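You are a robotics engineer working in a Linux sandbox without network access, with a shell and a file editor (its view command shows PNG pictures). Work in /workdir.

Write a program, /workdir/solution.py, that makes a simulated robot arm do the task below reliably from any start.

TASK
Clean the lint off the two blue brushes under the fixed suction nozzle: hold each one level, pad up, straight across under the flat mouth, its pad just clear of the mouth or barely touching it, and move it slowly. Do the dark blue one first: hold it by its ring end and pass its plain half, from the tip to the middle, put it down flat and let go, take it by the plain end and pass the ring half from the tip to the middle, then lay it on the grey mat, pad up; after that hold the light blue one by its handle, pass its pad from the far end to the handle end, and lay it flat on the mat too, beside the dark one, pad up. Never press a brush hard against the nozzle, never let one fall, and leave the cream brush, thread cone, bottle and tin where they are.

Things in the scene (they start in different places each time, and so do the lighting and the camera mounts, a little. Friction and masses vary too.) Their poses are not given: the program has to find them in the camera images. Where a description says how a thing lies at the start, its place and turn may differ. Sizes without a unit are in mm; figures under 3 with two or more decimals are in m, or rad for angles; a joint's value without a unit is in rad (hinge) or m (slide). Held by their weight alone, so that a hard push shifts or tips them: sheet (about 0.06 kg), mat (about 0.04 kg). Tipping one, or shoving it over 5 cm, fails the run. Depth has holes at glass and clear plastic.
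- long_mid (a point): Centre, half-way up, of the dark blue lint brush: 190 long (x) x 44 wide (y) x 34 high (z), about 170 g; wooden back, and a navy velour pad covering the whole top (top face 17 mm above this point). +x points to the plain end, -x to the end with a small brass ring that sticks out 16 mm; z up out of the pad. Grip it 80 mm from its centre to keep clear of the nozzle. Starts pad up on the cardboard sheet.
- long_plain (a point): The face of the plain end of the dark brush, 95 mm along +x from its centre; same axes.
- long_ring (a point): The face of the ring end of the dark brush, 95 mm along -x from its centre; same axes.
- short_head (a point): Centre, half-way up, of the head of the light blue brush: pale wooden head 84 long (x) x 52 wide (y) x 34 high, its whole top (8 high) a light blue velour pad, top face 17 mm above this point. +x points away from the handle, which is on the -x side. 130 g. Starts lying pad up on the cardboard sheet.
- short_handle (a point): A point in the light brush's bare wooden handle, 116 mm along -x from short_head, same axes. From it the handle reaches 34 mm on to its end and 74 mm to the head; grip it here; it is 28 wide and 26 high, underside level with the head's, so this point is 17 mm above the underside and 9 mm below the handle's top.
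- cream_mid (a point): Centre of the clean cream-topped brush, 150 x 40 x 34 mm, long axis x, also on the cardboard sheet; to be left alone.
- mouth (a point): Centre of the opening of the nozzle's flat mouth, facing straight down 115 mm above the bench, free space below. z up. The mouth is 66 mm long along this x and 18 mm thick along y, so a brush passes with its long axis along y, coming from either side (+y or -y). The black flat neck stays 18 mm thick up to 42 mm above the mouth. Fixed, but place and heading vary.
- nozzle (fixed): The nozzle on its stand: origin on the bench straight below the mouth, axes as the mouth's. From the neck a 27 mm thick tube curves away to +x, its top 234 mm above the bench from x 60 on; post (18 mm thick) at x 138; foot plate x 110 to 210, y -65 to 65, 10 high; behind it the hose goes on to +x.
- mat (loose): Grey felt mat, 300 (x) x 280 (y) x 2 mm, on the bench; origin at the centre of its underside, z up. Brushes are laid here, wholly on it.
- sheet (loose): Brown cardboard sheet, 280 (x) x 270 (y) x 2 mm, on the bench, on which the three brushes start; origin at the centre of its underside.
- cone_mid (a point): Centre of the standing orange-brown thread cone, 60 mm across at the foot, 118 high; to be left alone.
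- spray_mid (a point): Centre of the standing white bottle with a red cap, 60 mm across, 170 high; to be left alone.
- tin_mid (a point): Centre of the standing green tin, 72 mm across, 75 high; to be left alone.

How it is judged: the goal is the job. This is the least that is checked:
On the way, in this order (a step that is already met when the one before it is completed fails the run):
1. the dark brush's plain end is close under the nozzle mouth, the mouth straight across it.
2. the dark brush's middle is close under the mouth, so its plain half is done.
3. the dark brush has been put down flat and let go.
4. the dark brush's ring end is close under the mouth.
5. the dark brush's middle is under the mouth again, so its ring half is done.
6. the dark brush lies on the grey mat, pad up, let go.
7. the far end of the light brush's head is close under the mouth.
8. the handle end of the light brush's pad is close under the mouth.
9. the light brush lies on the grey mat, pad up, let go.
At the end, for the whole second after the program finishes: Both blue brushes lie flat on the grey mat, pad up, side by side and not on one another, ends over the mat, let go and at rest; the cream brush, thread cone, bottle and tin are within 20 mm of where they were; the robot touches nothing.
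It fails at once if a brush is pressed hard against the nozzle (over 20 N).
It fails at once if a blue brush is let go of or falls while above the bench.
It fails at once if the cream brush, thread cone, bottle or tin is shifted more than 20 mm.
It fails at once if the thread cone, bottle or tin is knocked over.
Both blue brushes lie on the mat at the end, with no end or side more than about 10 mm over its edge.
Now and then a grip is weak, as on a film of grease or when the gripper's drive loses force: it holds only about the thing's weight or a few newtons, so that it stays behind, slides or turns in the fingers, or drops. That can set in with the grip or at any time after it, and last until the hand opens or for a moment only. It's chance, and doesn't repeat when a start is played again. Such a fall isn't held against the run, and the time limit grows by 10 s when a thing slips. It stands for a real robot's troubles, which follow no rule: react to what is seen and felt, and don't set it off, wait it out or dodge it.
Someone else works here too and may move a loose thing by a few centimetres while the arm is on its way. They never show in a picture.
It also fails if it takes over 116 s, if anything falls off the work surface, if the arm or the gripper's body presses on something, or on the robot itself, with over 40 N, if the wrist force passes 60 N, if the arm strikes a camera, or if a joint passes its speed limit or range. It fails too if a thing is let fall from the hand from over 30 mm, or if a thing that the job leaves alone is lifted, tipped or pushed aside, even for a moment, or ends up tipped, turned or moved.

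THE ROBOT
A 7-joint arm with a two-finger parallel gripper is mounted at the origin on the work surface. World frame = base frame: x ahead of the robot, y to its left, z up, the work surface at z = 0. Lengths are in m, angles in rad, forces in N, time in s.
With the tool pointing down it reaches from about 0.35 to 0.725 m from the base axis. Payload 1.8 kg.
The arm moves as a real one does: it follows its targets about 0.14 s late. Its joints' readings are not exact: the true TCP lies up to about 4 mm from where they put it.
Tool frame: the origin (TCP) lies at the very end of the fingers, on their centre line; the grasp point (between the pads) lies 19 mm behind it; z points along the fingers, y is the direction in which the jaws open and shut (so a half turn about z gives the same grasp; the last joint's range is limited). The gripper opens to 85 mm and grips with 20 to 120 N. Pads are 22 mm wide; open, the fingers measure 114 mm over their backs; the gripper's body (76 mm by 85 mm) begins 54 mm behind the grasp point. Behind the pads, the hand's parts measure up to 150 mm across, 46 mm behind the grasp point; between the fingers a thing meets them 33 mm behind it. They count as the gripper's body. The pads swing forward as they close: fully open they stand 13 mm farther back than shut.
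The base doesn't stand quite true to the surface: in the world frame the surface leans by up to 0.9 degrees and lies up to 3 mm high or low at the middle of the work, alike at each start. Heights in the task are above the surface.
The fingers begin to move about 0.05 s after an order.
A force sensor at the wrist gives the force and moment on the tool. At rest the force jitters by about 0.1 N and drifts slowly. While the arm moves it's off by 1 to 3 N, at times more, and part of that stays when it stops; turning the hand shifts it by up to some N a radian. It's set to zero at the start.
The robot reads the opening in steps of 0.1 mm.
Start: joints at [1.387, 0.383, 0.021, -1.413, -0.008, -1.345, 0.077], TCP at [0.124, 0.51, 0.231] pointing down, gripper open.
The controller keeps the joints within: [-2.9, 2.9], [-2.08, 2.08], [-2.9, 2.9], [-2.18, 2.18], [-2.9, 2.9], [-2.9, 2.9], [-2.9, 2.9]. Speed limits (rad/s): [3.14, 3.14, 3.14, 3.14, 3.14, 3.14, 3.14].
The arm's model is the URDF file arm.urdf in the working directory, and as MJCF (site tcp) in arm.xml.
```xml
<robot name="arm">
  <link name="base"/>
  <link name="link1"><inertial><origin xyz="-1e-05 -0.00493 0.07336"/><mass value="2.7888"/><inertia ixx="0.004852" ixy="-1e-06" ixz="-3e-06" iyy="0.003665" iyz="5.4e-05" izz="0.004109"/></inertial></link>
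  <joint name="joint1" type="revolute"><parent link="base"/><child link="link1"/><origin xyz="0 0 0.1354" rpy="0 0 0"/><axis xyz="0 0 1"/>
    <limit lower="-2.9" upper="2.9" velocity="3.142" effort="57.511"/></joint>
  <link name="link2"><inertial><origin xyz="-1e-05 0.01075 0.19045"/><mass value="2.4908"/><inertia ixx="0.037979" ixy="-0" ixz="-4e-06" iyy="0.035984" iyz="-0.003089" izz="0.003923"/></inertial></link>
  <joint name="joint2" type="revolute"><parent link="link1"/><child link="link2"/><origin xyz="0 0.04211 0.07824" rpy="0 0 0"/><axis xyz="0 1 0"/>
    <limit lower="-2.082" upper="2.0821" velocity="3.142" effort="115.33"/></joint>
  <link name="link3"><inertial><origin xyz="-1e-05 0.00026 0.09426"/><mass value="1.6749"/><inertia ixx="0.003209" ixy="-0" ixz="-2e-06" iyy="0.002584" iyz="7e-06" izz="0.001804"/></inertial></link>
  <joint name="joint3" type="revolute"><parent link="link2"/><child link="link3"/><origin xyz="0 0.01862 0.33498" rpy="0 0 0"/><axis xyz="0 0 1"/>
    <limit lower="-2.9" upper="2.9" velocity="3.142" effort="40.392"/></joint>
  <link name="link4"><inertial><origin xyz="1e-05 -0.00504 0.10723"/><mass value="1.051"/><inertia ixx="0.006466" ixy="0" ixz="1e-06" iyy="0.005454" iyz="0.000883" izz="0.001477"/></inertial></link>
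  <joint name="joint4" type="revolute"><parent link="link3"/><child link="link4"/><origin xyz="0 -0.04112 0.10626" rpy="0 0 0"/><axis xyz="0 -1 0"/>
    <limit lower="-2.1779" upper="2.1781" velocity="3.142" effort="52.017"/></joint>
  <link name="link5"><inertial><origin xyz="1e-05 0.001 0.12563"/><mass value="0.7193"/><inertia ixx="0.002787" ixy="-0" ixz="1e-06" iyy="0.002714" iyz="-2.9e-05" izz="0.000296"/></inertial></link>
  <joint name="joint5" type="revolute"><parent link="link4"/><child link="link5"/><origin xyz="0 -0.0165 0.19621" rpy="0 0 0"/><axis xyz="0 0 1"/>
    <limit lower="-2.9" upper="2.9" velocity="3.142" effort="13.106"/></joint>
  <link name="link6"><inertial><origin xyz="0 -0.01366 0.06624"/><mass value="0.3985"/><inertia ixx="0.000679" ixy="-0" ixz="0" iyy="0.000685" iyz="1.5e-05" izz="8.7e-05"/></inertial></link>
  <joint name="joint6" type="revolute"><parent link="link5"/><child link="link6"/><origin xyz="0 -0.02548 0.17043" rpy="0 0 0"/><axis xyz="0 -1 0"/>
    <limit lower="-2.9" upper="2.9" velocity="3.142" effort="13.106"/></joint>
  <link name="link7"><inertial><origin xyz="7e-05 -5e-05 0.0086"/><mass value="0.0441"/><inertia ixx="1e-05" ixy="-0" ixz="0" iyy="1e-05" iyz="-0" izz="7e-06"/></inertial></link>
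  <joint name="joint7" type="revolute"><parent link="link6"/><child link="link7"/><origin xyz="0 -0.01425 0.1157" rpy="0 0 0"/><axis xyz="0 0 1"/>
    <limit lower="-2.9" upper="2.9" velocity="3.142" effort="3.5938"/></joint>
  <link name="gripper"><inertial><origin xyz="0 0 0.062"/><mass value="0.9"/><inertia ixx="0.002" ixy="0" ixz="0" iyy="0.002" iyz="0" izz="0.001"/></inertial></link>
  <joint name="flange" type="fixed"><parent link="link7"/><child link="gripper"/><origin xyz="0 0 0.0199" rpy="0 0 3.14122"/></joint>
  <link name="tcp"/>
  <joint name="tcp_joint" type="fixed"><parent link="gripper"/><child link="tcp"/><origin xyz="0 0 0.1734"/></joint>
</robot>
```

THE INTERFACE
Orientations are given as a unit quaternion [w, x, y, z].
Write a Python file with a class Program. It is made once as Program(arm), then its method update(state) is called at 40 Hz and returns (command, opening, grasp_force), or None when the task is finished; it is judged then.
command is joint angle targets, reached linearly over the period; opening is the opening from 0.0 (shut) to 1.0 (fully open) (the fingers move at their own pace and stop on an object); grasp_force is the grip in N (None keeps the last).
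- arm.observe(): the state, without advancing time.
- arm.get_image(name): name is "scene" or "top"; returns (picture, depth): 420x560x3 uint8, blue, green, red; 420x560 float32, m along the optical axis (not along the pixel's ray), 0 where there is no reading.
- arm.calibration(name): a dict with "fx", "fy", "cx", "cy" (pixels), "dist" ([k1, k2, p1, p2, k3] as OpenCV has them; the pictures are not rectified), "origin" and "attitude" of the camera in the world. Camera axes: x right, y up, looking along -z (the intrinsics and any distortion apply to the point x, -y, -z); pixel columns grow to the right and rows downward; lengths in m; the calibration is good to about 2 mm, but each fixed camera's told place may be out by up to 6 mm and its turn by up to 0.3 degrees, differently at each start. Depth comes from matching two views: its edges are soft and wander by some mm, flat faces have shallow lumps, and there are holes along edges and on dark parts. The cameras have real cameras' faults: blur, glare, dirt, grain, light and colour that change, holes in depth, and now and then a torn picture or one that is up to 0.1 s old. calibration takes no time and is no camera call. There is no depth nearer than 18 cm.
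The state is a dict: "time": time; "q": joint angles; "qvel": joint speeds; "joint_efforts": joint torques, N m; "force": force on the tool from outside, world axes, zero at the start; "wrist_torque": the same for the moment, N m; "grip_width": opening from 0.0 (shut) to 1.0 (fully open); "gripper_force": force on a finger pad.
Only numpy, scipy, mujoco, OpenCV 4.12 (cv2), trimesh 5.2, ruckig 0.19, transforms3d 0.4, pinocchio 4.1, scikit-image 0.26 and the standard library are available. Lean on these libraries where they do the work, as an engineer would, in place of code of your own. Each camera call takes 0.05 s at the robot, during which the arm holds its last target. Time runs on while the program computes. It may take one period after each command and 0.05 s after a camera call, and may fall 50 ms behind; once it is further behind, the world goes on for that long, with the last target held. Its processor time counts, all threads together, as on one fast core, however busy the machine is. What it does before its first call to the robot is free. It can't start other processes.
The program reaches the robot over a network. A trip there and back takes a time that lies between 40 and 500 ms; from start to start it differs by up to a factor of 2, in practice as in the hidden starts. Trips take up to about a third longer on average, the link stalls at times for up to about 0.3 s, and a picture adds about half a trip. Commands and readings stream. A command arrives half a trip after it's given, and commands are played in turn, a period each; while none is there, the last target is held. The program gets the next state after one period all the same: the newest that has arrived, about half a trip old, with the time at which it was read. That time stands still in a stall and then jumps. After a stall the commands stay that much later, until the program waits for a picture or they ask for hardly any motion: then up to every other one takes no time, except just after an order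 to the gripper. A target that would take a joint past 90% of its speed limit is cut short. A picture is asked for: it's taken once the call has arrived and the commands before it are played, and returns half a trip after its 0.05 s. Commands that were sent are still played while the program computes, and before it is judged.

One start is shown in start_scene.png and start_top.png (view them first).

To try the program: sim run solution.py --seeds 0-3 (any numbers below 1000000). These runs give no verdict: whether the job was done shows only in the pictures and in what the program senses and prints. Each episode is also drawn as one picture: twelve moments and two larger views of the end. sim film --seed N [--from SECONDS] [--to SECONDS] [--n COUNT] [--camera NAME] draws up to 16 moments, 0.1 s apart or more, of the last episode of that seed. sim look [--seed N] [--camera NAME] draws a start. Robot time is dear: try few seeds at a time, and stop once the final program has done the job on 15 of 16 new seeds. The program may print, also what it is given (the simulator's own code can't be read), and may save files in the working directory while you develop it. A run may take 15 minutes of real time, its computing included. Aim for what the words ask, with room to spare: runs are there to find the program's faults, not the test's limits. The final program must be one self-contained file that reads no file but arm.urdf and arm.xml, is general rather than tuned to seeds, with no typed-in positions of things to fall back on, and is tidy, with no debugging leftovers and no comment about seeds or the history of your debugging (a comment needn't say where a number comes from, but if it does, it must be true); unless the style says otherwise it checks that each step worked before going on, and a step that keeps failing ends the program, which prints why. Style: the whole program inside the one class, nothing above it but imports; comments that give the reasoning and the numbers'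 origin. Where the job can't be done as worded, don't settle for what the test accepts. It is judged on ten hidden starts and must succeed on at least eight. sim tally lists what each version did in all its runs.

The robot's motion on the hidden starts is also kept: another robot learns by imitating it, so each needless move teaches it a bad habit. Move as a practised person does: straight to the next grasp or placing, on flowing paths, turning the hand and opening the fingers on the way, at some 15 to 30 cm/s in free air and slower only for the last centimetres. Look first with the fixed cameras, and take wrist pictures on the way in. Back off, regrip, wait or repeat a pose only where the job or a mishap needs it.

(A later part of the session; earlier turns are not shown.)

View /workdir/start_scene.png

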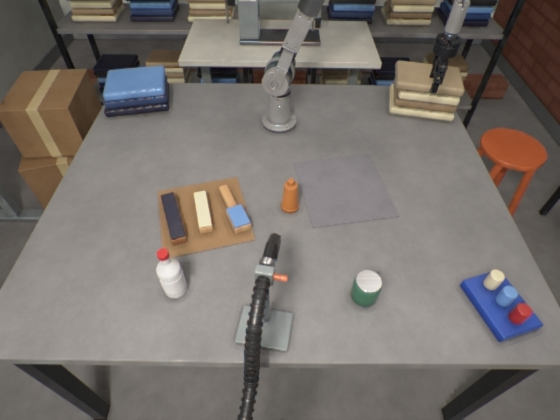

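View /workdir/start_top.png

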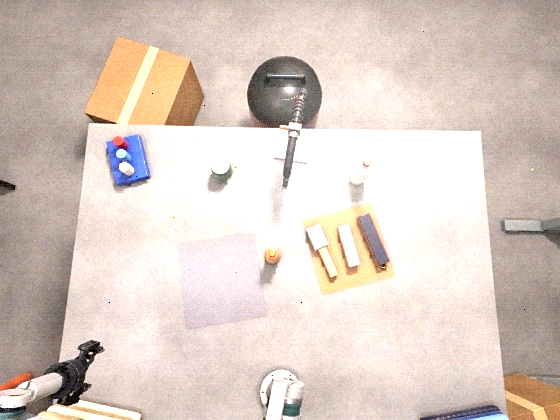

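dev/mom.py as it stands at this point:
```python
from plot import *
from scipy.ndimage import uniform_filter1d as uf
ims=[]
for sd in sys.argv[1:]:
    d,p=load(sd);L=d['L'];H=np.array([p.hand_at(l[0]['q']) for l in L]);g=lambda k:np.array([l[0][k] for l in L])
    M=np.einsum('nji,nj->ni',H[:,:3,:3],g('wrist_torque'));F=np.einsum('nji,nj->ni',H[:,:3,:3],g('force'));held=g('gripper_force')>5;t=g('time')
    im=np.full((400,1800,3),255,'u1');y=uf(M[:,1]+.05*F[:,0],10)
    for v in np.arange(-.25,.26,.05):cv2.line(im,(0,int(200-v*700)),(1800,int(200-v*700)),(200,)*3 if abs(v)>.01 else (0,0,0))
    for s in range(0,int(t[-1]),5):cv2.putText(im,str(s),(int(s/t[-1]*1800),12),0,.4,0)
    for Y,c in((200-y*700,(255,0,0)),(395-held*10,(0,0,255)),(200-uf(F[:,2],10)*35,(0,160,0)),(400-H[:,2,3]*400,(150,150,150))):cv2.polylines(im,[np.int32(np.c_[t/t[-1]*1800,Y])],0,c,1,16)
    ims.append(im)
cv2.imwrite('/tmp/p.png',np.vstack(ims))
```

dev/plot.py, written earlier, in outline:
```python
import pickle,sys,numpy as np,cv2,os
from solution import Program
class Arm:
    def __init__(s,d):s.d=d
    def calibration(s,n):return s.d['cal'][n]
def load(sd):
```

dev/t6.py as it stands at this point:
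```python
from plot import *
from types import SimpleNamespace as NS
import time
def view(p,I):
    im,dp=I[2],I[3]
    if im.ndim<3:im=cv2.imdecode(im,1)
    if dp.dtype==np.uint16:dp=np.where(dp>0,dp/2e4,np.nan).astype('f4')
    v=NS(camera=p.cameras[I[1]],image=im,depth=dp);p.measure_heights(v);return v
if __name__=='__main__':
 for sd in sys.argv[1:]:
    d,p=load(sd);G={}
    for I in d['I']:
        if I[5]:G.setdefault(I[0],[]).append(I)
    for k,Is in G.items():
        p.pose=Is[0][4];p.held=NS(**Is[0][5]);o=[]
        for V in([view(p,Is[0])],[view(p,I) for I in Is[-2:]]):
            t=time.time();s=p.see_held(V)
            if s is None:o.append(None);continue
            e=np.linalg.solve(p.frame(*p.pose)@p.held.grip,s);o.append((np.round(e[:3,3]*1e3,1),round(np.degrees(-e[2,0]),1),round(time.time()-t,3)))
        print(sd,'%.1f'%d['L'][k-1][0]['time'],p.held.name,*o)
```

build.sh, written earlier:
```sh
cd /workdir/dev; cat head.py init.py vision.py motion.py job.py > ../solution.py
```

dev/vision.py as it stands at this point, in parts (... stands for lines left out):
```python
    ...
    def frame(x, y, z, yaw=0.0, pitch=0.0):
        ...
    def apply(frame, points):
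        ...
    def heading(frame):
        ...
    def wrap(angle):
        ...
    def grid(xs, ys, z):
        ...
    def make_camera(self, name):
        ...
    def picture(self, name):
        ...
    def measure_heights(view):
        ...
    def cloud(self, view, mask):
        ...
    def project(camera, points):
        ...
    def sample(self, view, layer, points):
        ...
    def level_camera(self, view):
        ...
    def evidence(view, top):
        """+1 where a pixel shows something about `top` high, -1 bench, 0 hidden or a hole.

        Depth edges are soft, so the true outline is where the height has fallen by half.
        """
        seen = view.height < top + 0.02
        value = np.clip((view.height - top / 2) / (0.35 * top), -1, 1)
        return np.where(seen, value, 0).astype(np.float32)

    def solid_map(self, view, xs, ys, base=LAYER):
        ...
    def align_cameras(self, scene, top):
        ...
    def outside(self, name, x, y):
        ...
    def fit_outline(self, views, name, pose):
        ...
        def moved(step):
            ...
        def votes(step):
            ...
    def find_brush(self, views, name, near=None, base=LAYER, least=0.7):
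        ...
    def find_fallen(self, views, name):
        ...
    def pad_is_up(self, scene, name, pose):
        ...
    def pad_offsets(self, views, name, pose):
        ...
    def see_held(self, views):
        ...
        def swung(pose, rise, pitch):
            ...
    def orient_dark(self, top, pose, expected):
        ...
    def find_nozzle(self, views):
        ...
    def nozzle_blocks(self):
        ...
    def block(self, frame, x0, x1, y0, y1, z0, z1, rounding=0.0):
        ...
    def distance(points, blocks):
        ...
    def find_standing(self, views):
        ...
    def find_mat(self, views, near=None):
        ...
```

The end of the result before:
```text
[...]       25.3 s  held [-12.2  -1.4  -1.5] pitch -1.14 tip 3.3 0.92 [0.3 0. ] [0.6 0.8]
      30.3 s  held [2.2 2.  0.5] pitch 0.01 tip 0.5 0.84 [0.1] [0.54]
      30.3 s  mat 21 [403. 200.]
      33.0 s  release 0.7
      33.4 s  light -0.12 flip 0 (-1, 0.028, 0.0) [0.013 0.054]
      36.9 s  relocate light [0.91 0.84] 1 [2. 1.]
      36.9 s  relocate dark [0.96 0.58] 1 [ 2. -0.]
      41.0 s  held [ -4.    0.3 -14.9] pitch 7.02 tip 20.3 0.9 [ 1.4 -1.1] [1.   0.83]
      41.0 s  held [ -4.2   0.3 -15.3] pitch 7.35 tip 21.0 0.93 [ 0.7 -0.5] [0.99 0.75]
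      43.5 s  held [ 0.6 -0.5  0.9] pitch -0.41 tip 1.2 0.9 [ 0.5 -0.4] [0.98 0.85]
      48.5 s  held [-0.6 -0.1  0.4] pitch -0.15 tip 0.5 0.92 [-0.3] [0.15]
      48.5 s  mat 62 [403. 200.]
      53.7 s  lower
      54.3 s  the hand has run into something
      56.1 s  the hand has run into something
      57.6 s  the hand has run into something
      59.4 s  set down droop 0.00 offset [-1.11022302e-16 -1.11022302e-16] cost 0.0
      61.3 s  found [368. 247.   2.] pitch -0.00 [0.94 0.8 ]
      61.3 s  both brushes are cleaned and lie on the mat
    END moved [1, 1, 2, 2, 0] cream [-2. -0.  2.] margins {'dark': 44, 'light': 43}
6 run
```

```bash
cd /workdir/dev; python mom.py 4 6 7 8 9; python plot.py 4 3 28 /tmp/p2.png; python plot.py 7 5 34 /tmp/p3.png;  python plot.py 9 36 60 /tmp/p4.png
```

View /tmp/p.png

View /tmp/p2.png

View /tmp/p3.png

View /tmp/p4.png

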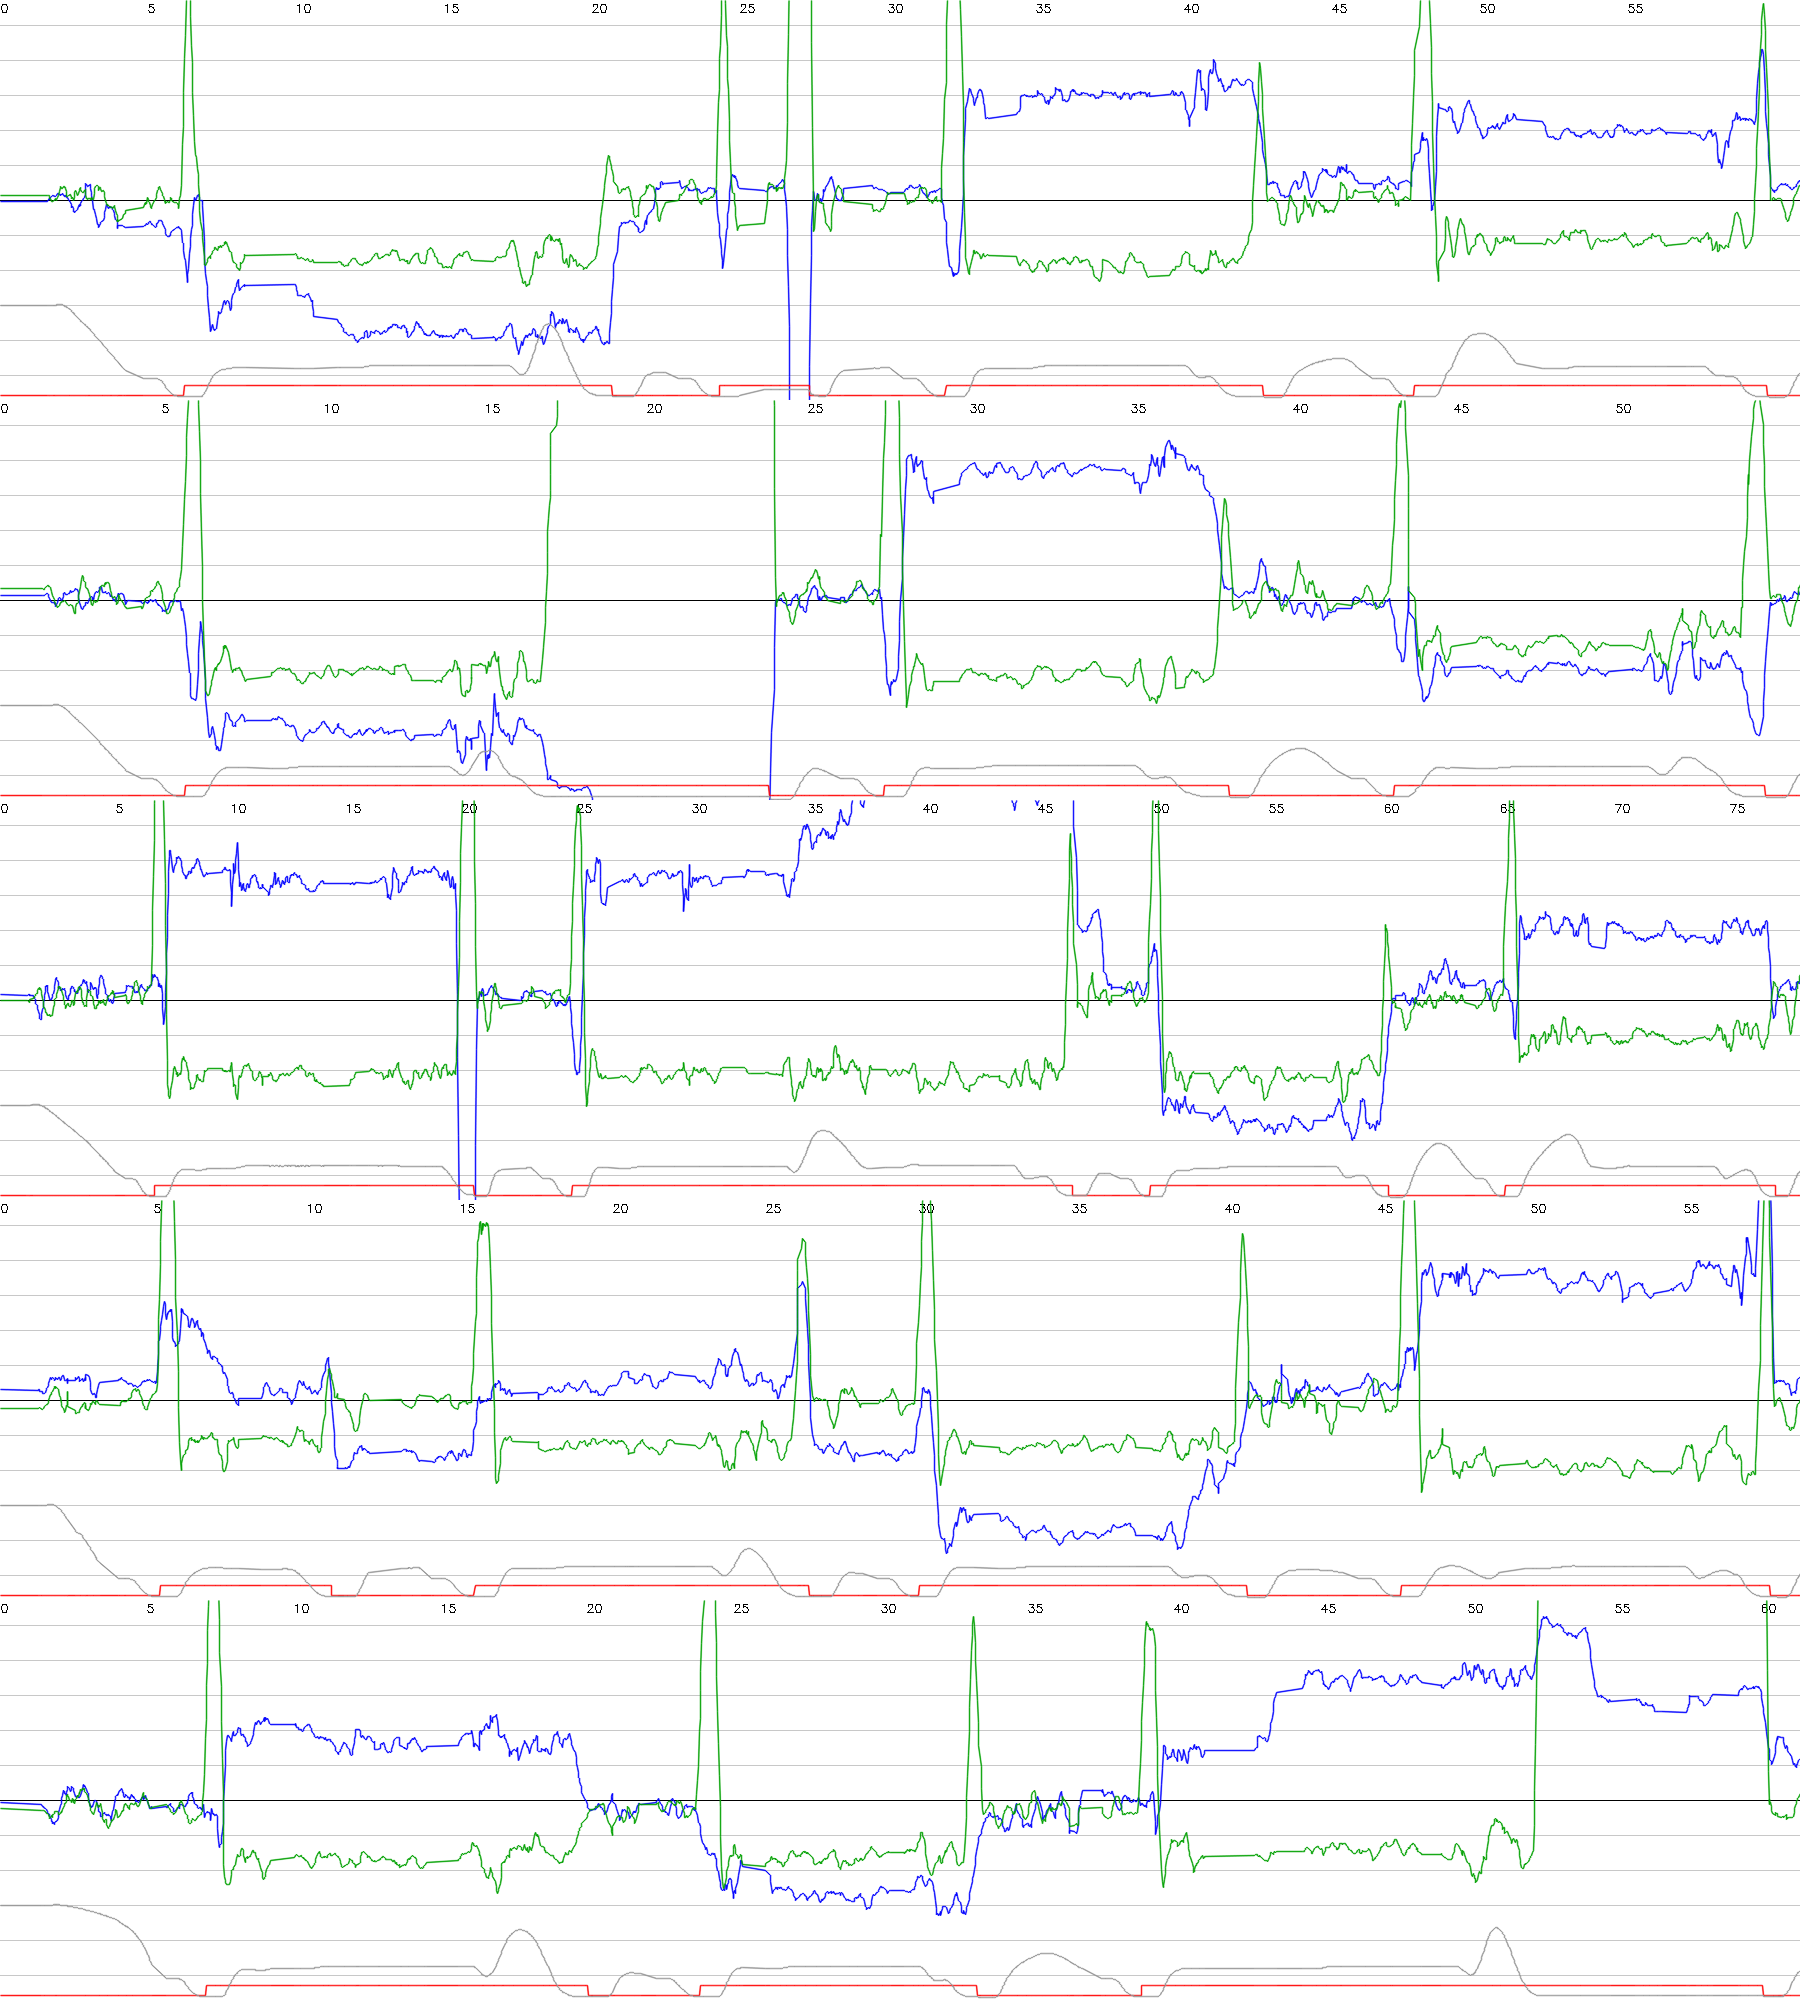

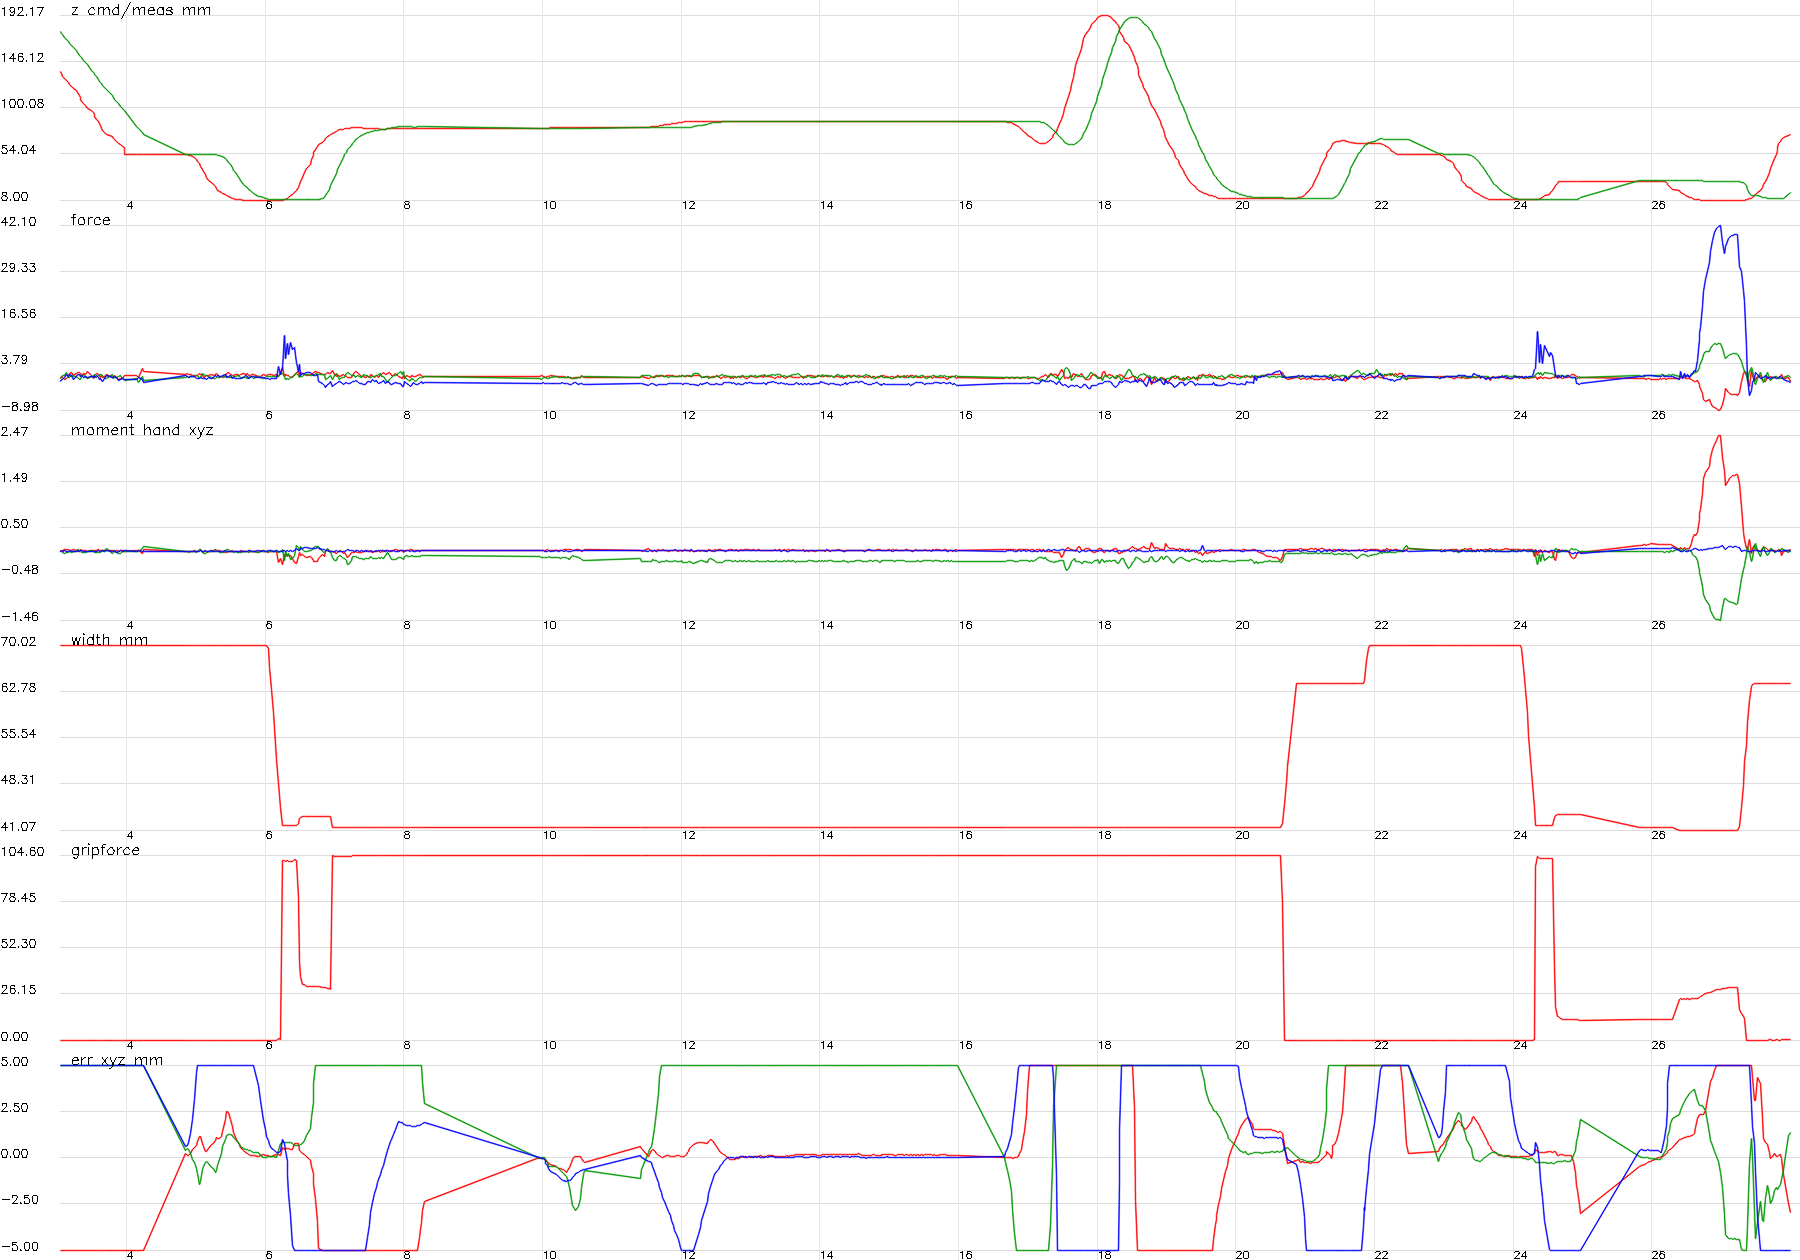

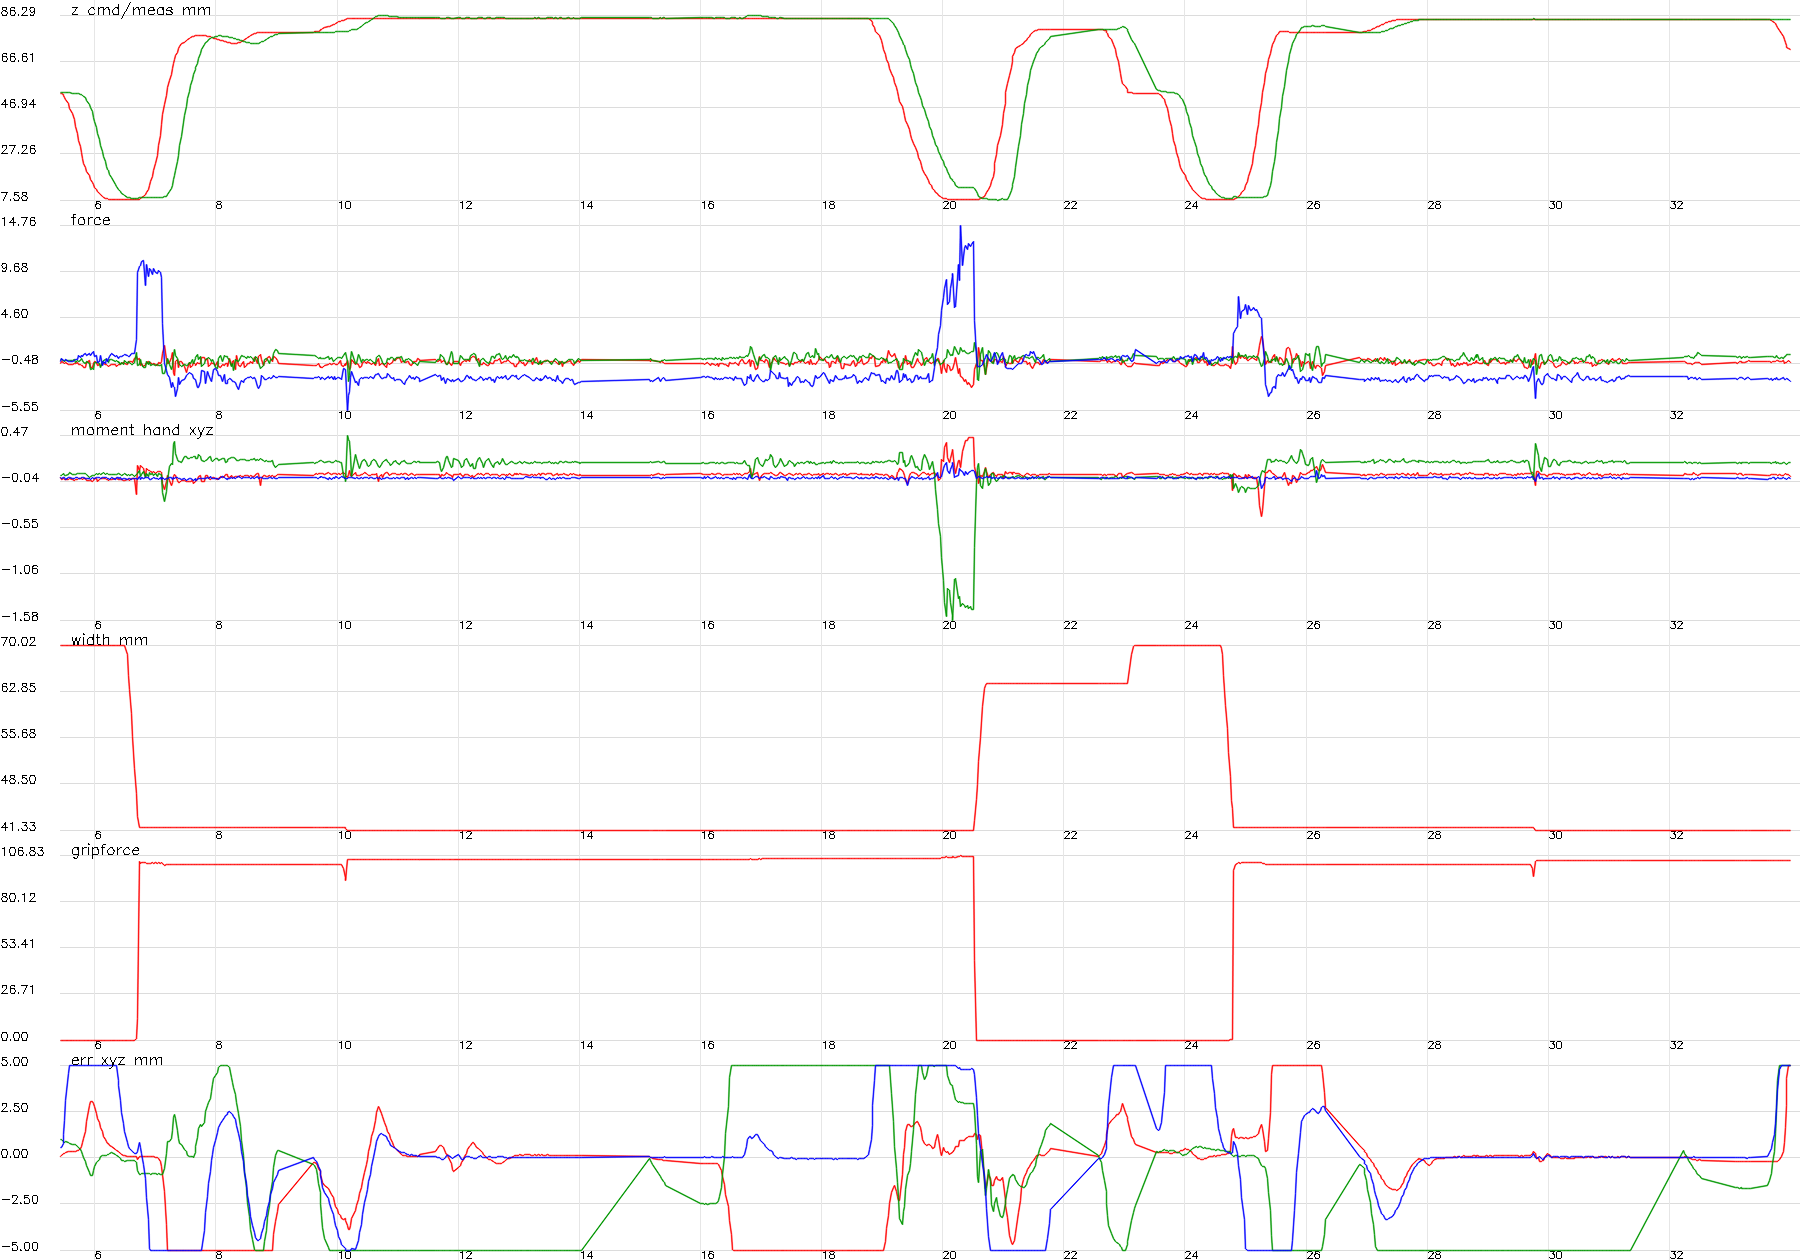

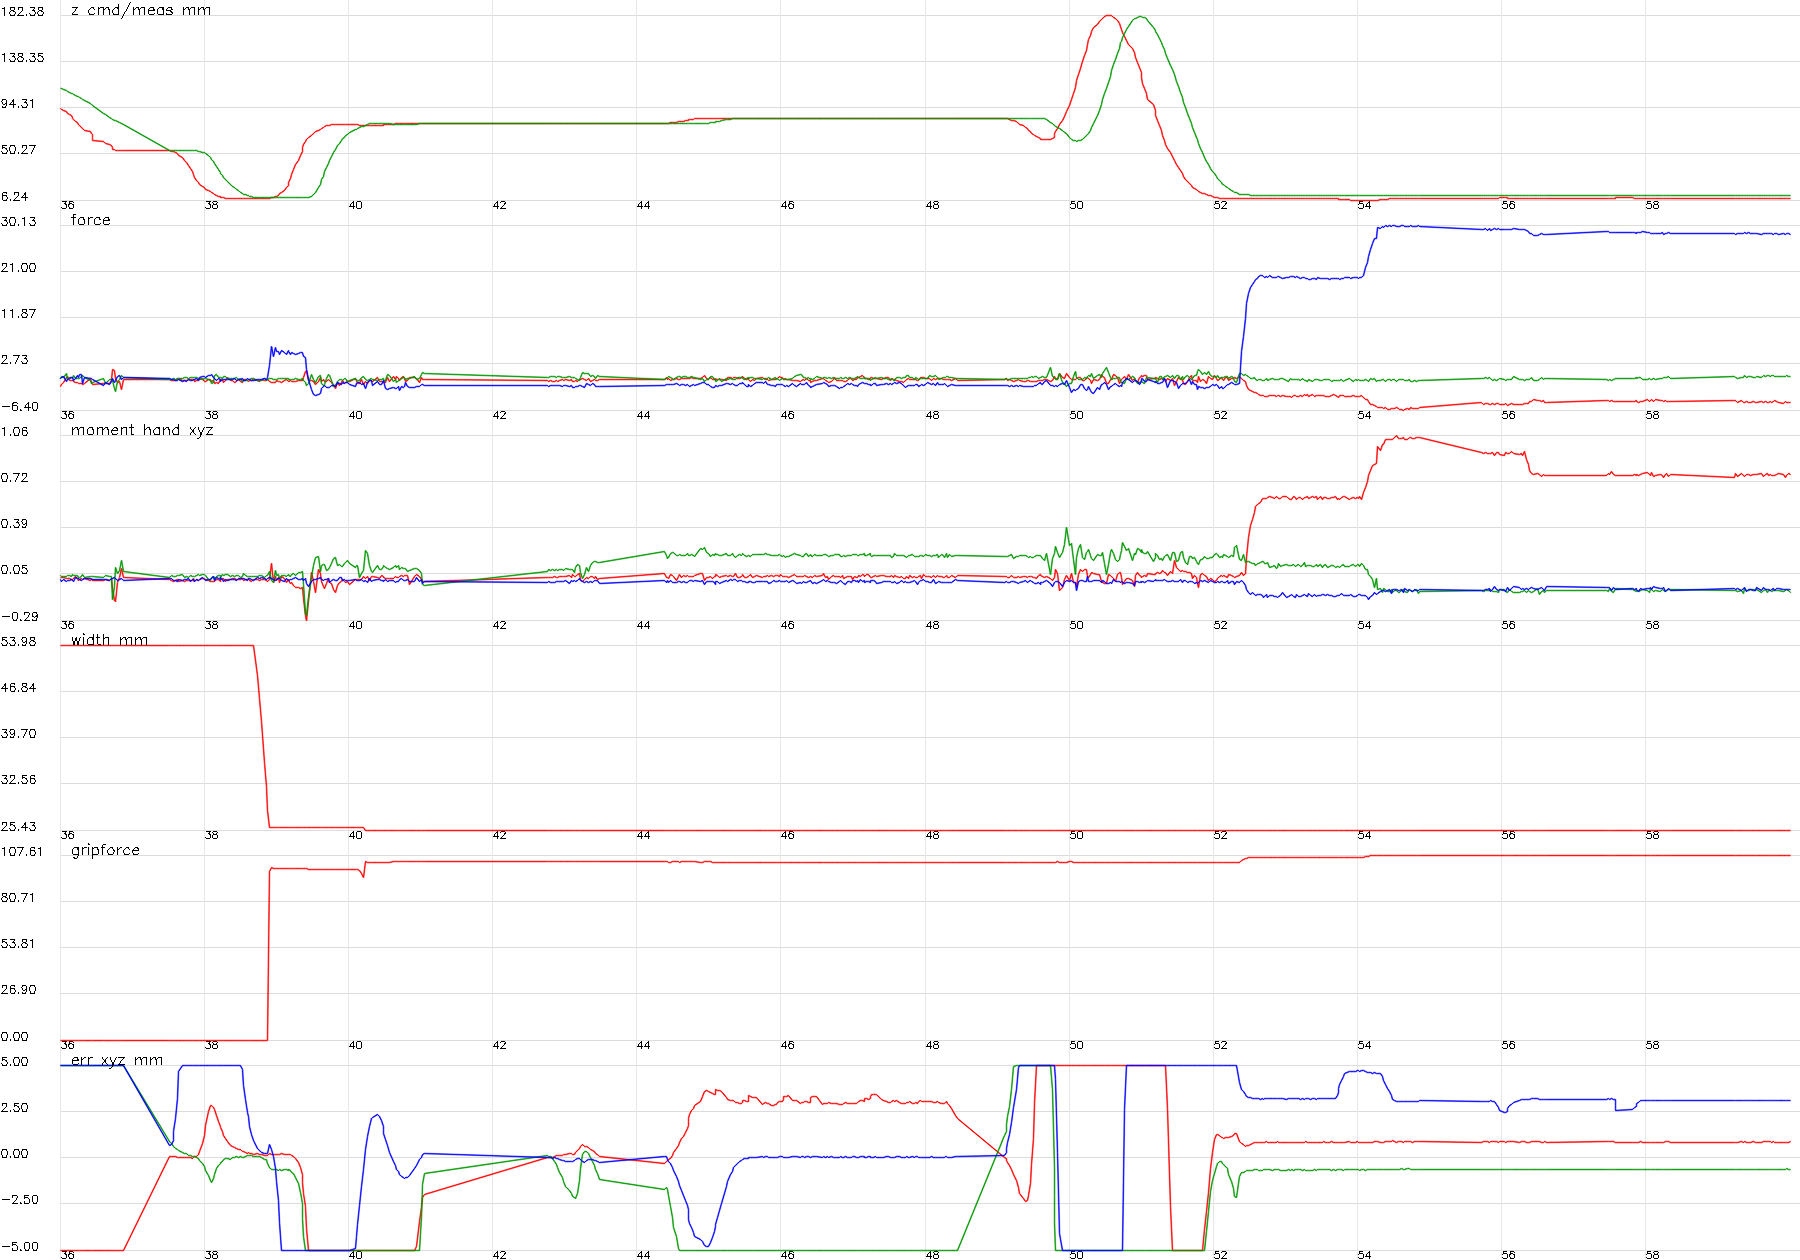

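```bash
cd /workdir/dev; cat > w.py <<'E'
from plot import *
for sd in sys.argv[1:]:
    d,p=load(sd);L=d['L'];o=[];prev=None
    for l in L:
        st=l[0];w=st['grip_width']*85
        if l[4]:
            if prev is None:o.append('| %.1f:%.1f'%(st['time'],w));prev=w
            elif abs(w-prev)>.05:o.append('%.1f:%+.1f(z%d)'%(st['time'],w-prev,p.hand_at(st['q'])[2,3]*1e3));prev=w
        else:prev=None
    print(sd,*o)
E
python w.py 0 1 2 3 4 5 6 7 8 9
python - <<'E'
s=open('vision.py').read()
s=s.replace('''        seen = view.height < top + 0.02
''','''        # The soft edges of higher things pass through that height too; they count as hidden.
        higher = cv2.dilate((view.height > top + 0.02).astype(np.uint8), np.ones((5, 5), np.uint8))
        seen = (higher == 0) & np.isfinite(view.height)
''')
open('vision.py','w').write(s)
E
cat > t7.py <<'E'
from t6 import *
for sd in sys.argv[1:]:
    d,p=load(sd);o=[]
    for I in d['I'][2:]:
        if not I[5] and I[1]=='scene':
            p.lying=I[6]
            for n in('dark','light'):
              if n in I[6] and np.linalg.norm(I[6][n][:2,3]-I[4][:2])<.14:
                b=p.find_brush([view(p,I)],n,I[6][n]);e=None if b is None else np.linalg.solve(I[6][n],b)
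                o.append(f"{n[0]}{None if b is None else np.int32(np.round([e[0,3]*1e3,e[1,3]*1e3,np.degrees(p.heading(e))]))}{p.fit[0]:.2f}/{p.fit[1]:.2f}")
    print(sd,*o)
E
python t7.py 0 2 3 4 5 6 7 8 9; sh build.sh; echo; python t7.py 0 2 3 4 5 6 7 8 9; python t6.py 0 5 9
```

```text
0 | 5.3:41.7 5.8:-0.1(z9) | 22.9:41.7 | 40.3:26.5 40.4:-0.7(z8) 52.2:-0.1(z87) 52.3:+0.1(z87)
1 | 6.8:41.7 17.4:-0.1(z88)
2 | 5.4:41.7 6.0:-0.1(z11) | 25.0:41.7 | 44.8:25.8 55.3:-0.1(z88)
3 | 6.5:41.7 17.9:-0.1(z88) | 26.0:42.5 26.0:-0.8(z8) 26.7:-0.1(z38) | 46.3:25.8 | 71.3:25.7 71.8:-0.1(z8) | 82.8:25.8
4 | 6.2:41.7 6.5:+0.4(z8) 6.5:+0.8(z8) 6.5:+0.1(z8) 6.5:+0.1(z8) 7.0:-1.7(z26) | 24.3:41.7 24.6:+1.3(z8) 24.6:+0.4(z8) 24.6:+0.1(z8) 25.8:-2.1(z27) 26.4:-0.4(z27) | 32.0:41.7 | 47.8:25.8
5 | 7.6:42.5 7.6:-0.8(z8) | 24.5:41.7 24.5:-0.1(z8) | 41.3:25.8
6 | 5.7:42.5 5.8:-0.8(z8) 6.3:-0.1(z10) | 27.4:41.7 | 43.1:26.5 43.2:-0.7(z8)
7 | 6.7:41.7 10.1:-0.1(z79) 10.2:-0.3(z79) | 24.8:41.7 29.8:-0.4(z84) | 49.9:41.6 | 65.3:26.5 65.4:-0.7(z8)
8 | 5.2:42.5 5.3:-0.8(z8) | 15.6:41.6 15.6:+0.1(z8) 16.1:-0.1(z8) | 30.0:41.7 | 45.8:25.8
9 | 7.0:42.5 7.0:-0.8(z8) | 23.9:41.5 | 38.9:25.8 40.2:-0.4(z77)
0 d[4 0 1]0.97/0.83 d[ 2 -1  0]0.96/0.73 l[ 4 -1  0]0.97/0.82
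2 d[ 3 -1 -1]0.99/0.79 d[3 2 1]0.91/0.76 l[ 2 -1  0]0.96/0.81 d[ 0  1 -1]0.95/0.51 l[1 0 0]0.93/0.76
3 d[3 0 0]0.98/0.81 d[ 2  4 -4]0.87/0.44 l[ 3 -2 -1]0.91/0.81 l[-5 -1 -1]0.93/0.48 l[-6 -1 -1]0.92/0.54 l[0 4 1]0.93/0.69 l[-5  1  2]0.91/0.60 d[0 1 0]0.99/0.79 l[-3 -3 -2]0.93/0.69
4 d[ 1  0 -1]0.96/0.85 d[-2  3  0]0.94/0.75 d[-2  6  0]0.96/0.76 d[1 3 0]0.96/0.74 l[1 0 1]0.97/0.81 d[ 0  3 -1]0.96/0.76 l[ 2 -3  1]0.90/0.77 d[-1  3 -1]0.94/0.77 l[ 2 -2  1]0.93/0.78
5 d[0 0 2]0.95/0.82 d[ 1 -4  2]0.93/0.68 l[ 1 -1 -1]0.97/0.79 d[3 2 0]0.97/0.84 l[-2 -1  0]0.95/0.82 d[3 2 1]0.95/0.82 l[-4 -2 -1]0.95/0.82
6 d[4 0 1]0.99/0.75 d[0 4 0]0.96/0.72 l[3 0 1]0.97/0.80 d[-3  3 -2]0.92/0.55 l[-1  6  0]0.92/0.79 d[-4  3 -2]0.89/0.56 l[1 7 1]0.93/0.77
7 d[ 1 -1  0]0.97/0.82 d[5 2 0]0.96/0.73 lNone0.60/0.34 d[-3 -1  0]0.97/0.72 lNone0.69/0.39 d[2 0 1]0.94/0.53 l[ 2 -2 -2]0.93/0.83 d[ 1 -5 -1]0.98/0.80 l[ 4 -4 -2]0.90/0.81 d[ 2 -5  0]0.98/0.79 l[ 4 -3 -2]0.95/0.79
8 d[ 2 -1  0]0.97/0.77 d[-1  6 -1]0.95/0.70 d[ 0  2 -2]0.97/0.67 d[-3  3 -1]0.95/0.73 l[ 1 -3  0]0.93/0.81 d[3 0 0]0.95/0.82 l[ 3 -1  0]0.89/0.79 d[3 1 1]0.92/0.81 l[ 5 -1  0]0.88/0.81
9 d[0 1 0]0.98/0.81 d[10 -2 -1]0.91/0.60 l[2 1 0]0.91/0.84 d[-2 -1 -1]0.96/0.58 l[-4 -2  0]0.94/0.71 d[ 1 -1  1]0.94/0.60 l[-1 -2  0]0.94/0.68

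0 d[4 0 1]0.97/0.83 d[ 2 -1  0]0.97/0.70 l[ 3 -1  0]0.97/0.81
2 d[ 3 -1 -1]0.99/0.79 d[2 2 1]0.92/0.73 l[ 2 -1  0]0.96/0.81 d[ 1  1 -1]0.98/0.48 l[1 0 0]0.94/0.75
3 d[3 0 0]0.98/0.81 d[ 2  5 -4]0.93/0.39 l[ 3 -2 -1]0.91/0.80 l[-7 -1 -1]0.92/0.43 l[-6 -2 -1]0.91/0.46 l[0 5 2]0.93/0.60 l[-6  1  2]0.90/0.59 d[0 1 0]0.99/0.79 l[-6 -3 -2]0.90/0.68
4 d[ 1  0 -1]0.96/0.85 d[-3  3  0]0.94/0.74 d[-2  6  0]0.96/0.75 d[1 3 0]0.97/0.71 l[1 0 1]0.97/0.80 d[ 0  3 -1]0.96/0.76 l[ 1 -3  1]0.91/0.76 d[-1  3 -1]0.94/0.77 l[ 2 -2  1]0.92/0.78
5 d[0 0 2]0.95/0.82 d[ 1 -4  2]0.94/0.67 l[ 1 -1 -1]0.97/0.78 d[3 2 0]0.97/0.84 l[-2 -1  0]0.95/0.82 d[3 2 1]0.95/0.82 l[-4 -2 -1]0.95/0.82
6 d[4 0 1]0.99/0.73 d[0 4 0]0.97/0.68 l[3 0 1]0.97/0.80 d[-4  3 -2]0.92/0.55 l[-1  6  0]0.93/0.77 d[-3  3 -2]0.91/0.55 l[0 7 0]0.94/0.75
7 d[ 1 -1 -1]0.96/0.83 d[3 2 0]0.96/0.72 lNone0.57/0.31 d[-2 -1  1]0.96/0.70 lNone0.73/0.33 d[2 0 0]0.94/0.49 l[ 2 -2 -2]0.93/0.83 d[ 1 -5 -1]0.98/0.80 l[ 4 -4 -2]0.90/0.81 d[ 2 -5  0]0.98/0.79 l[ 4 -3 -2]0.95/0.79
8 d[ 2 -1  0]0.97/0.77 d[-1  5 -1]0.96/0.67 d[ 0  2 -1]0.98/0.65 d[-3  3 -1]0.95/0.68 l[ 3 -3  0]0.93/0.80 d[3 0 0]0.95/0.82 l[ 3 -1  0]0.89/0.79 d[3 1 1]0.92/0.81 l[ 5 -1  0]0.88/0.81
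9 d[0 1 0]0.98/0.81 d[16 -3 -1]0.85/0.61 l[2 1 0]0.91/0.84 d[-1 -1 -1]0.96/0.54 l[-4 -2  0]0.94/0.69 d[1 0 0]0.94/0.57 l[-1 -2  1]0.94/0.68
0 7.3 dark (array([-2.5,  2.5, -2.2]), np.float64(0.4), 0.02) (array([-5.9,  3.2, -2.1]), np.float64(0.6), 0.024)
0 12.8 dark (array([ 0.9, -2.1,  0.5]), np.float64(-0.5), 0.014) (array([ 1.1, -1.5,  0.1]), np.float64(-0.2), 0.021)
0 24.8 dark (array([ 7.1, -0.6, -0.9]), np.float64(-0.9), 0.016) (array([-0.8, -0.1, -1.3]), np.float64(-1.0), 0.02)
0 30.0 dark (array([2.6, 2. , 0.8]), np.float64(0.1), 0.014) (array([0.7, 1.3, 0.5]), np.float64(0.1), 0.018)
0 43.8 light (array([-7.6,  3.2, -1.9]), np.float64(0.6), 0.016) (array([-6.1,  1.6, -1.5]), np.float64(0.7), 0.021)
0 49.0 light (array([-1.2, -1.1,  0.4]), np.float64(-0.3), 0.013) (array([-1.1, -1.5,  0.2]), np.float64(-0.0), 0.019)
5 10.0 dark (array([-0.5,  3. ,  1.5]), np.float64(-0.2), 0.015) (array([-0.9,  2.5,  0.8]), np.float64(-0.0), 0.022)
5 15.3 dark (array([-2.5,  2. , -1.2]), np.float64(-0.2), 0.015) (array([-2.5,  2. , -1.2]), np.float64(-0.2), 0.014)
5 26.4 dark (array([ 3.3,  2.1, -0.1]), np.float64(0.6), 0.015) (array([-1. , -1.5, -1. ]), np.float64(-1.0), 0.021)
5 31.7 dark (array([ 6.2,  4.9, -0.9]), np.float64(-0.0), 0.015) (array([ 6.2,  4.9, -0.9]), np.float64(-0.0), 0.014)
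5 44.7 light (array([ 3. , -3.9,  1.1]), np.float64(-0.8), 0.016) (array([ 3.7, -0.3, -0.5]), np.float64(0.4), 0.021)
5 49.7 light (array([-5.9, -3.8, -0.7]), np.float64(0.4), 0.014) (array([-5.9, -3.8, -0.7]), np.float64(0.4), 0.014)
9 9.2 dark (array([-1.1,  0.7,  0.2]), np.float64(-0.6), 0.015) (array([-0.4,  1.6, -0.4]), np.float64(-0.4), 0.022)
9 14.5 dark (array([-0.7, -0.7,  1. ]), np.float64(-0.2), 0.014) (array([-0.7, -0.7,  1. ]), np.float64(-0.2), 0.013)
9 25.3 dark (array([ 8.3, -1.3, -1.1]), np.float64(-0.5), 0.015) (array([-3.5, -1.7, -1.3]), np.float64(-0.8), 0.022)
9 30.3 dark (array([1.7, 0.9, 0.5]), np.float64(0.0), 0.016) (array([1.7, 0.9, 0.5]), np.float64(0.0), 0.016)
9 41.0 light (array([ -4.1,  -0.5, -13.7]), np.float64(6.6), 0.014) (array([ -4.3,   0.3, -15.3]), np.float64(7.3), 0.019)
9 43.5 light (array([-0.5, -0.3,  1.3]), np.float64(-0.5), 0.015) (array([ 0.5, -0.4,  0.9]), np.float64(-0.4), 0.019)
9 48.4 light (array([-1.8,  1.5,  1. ]), np.float64(-0.4), 0.015) (array([-1.8,  1.5,  1. ]), np.float64(-0.4), 0.015)
9 54.8 light (array([-0.7, -1.4,  0.4]), np.float64(-0.6), 0.014) (array([ 0.2, -1. ,  0.5]), np.float64(-0.5), 0.019)
9 56.6 light (array([-0.9, -0.2,  1. ]), np.float64(-0.8), 0.015) (array([2.1, 0.2, 1.3]), np.float64(-0.9), 0.021)
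9 58.3 light (array([-3.7, -0.9, -0.7]), np.float64(-0.0), 0.015) (array([-0.7,  0. , -1.1]), np.float64(0.2), 0.019)
```

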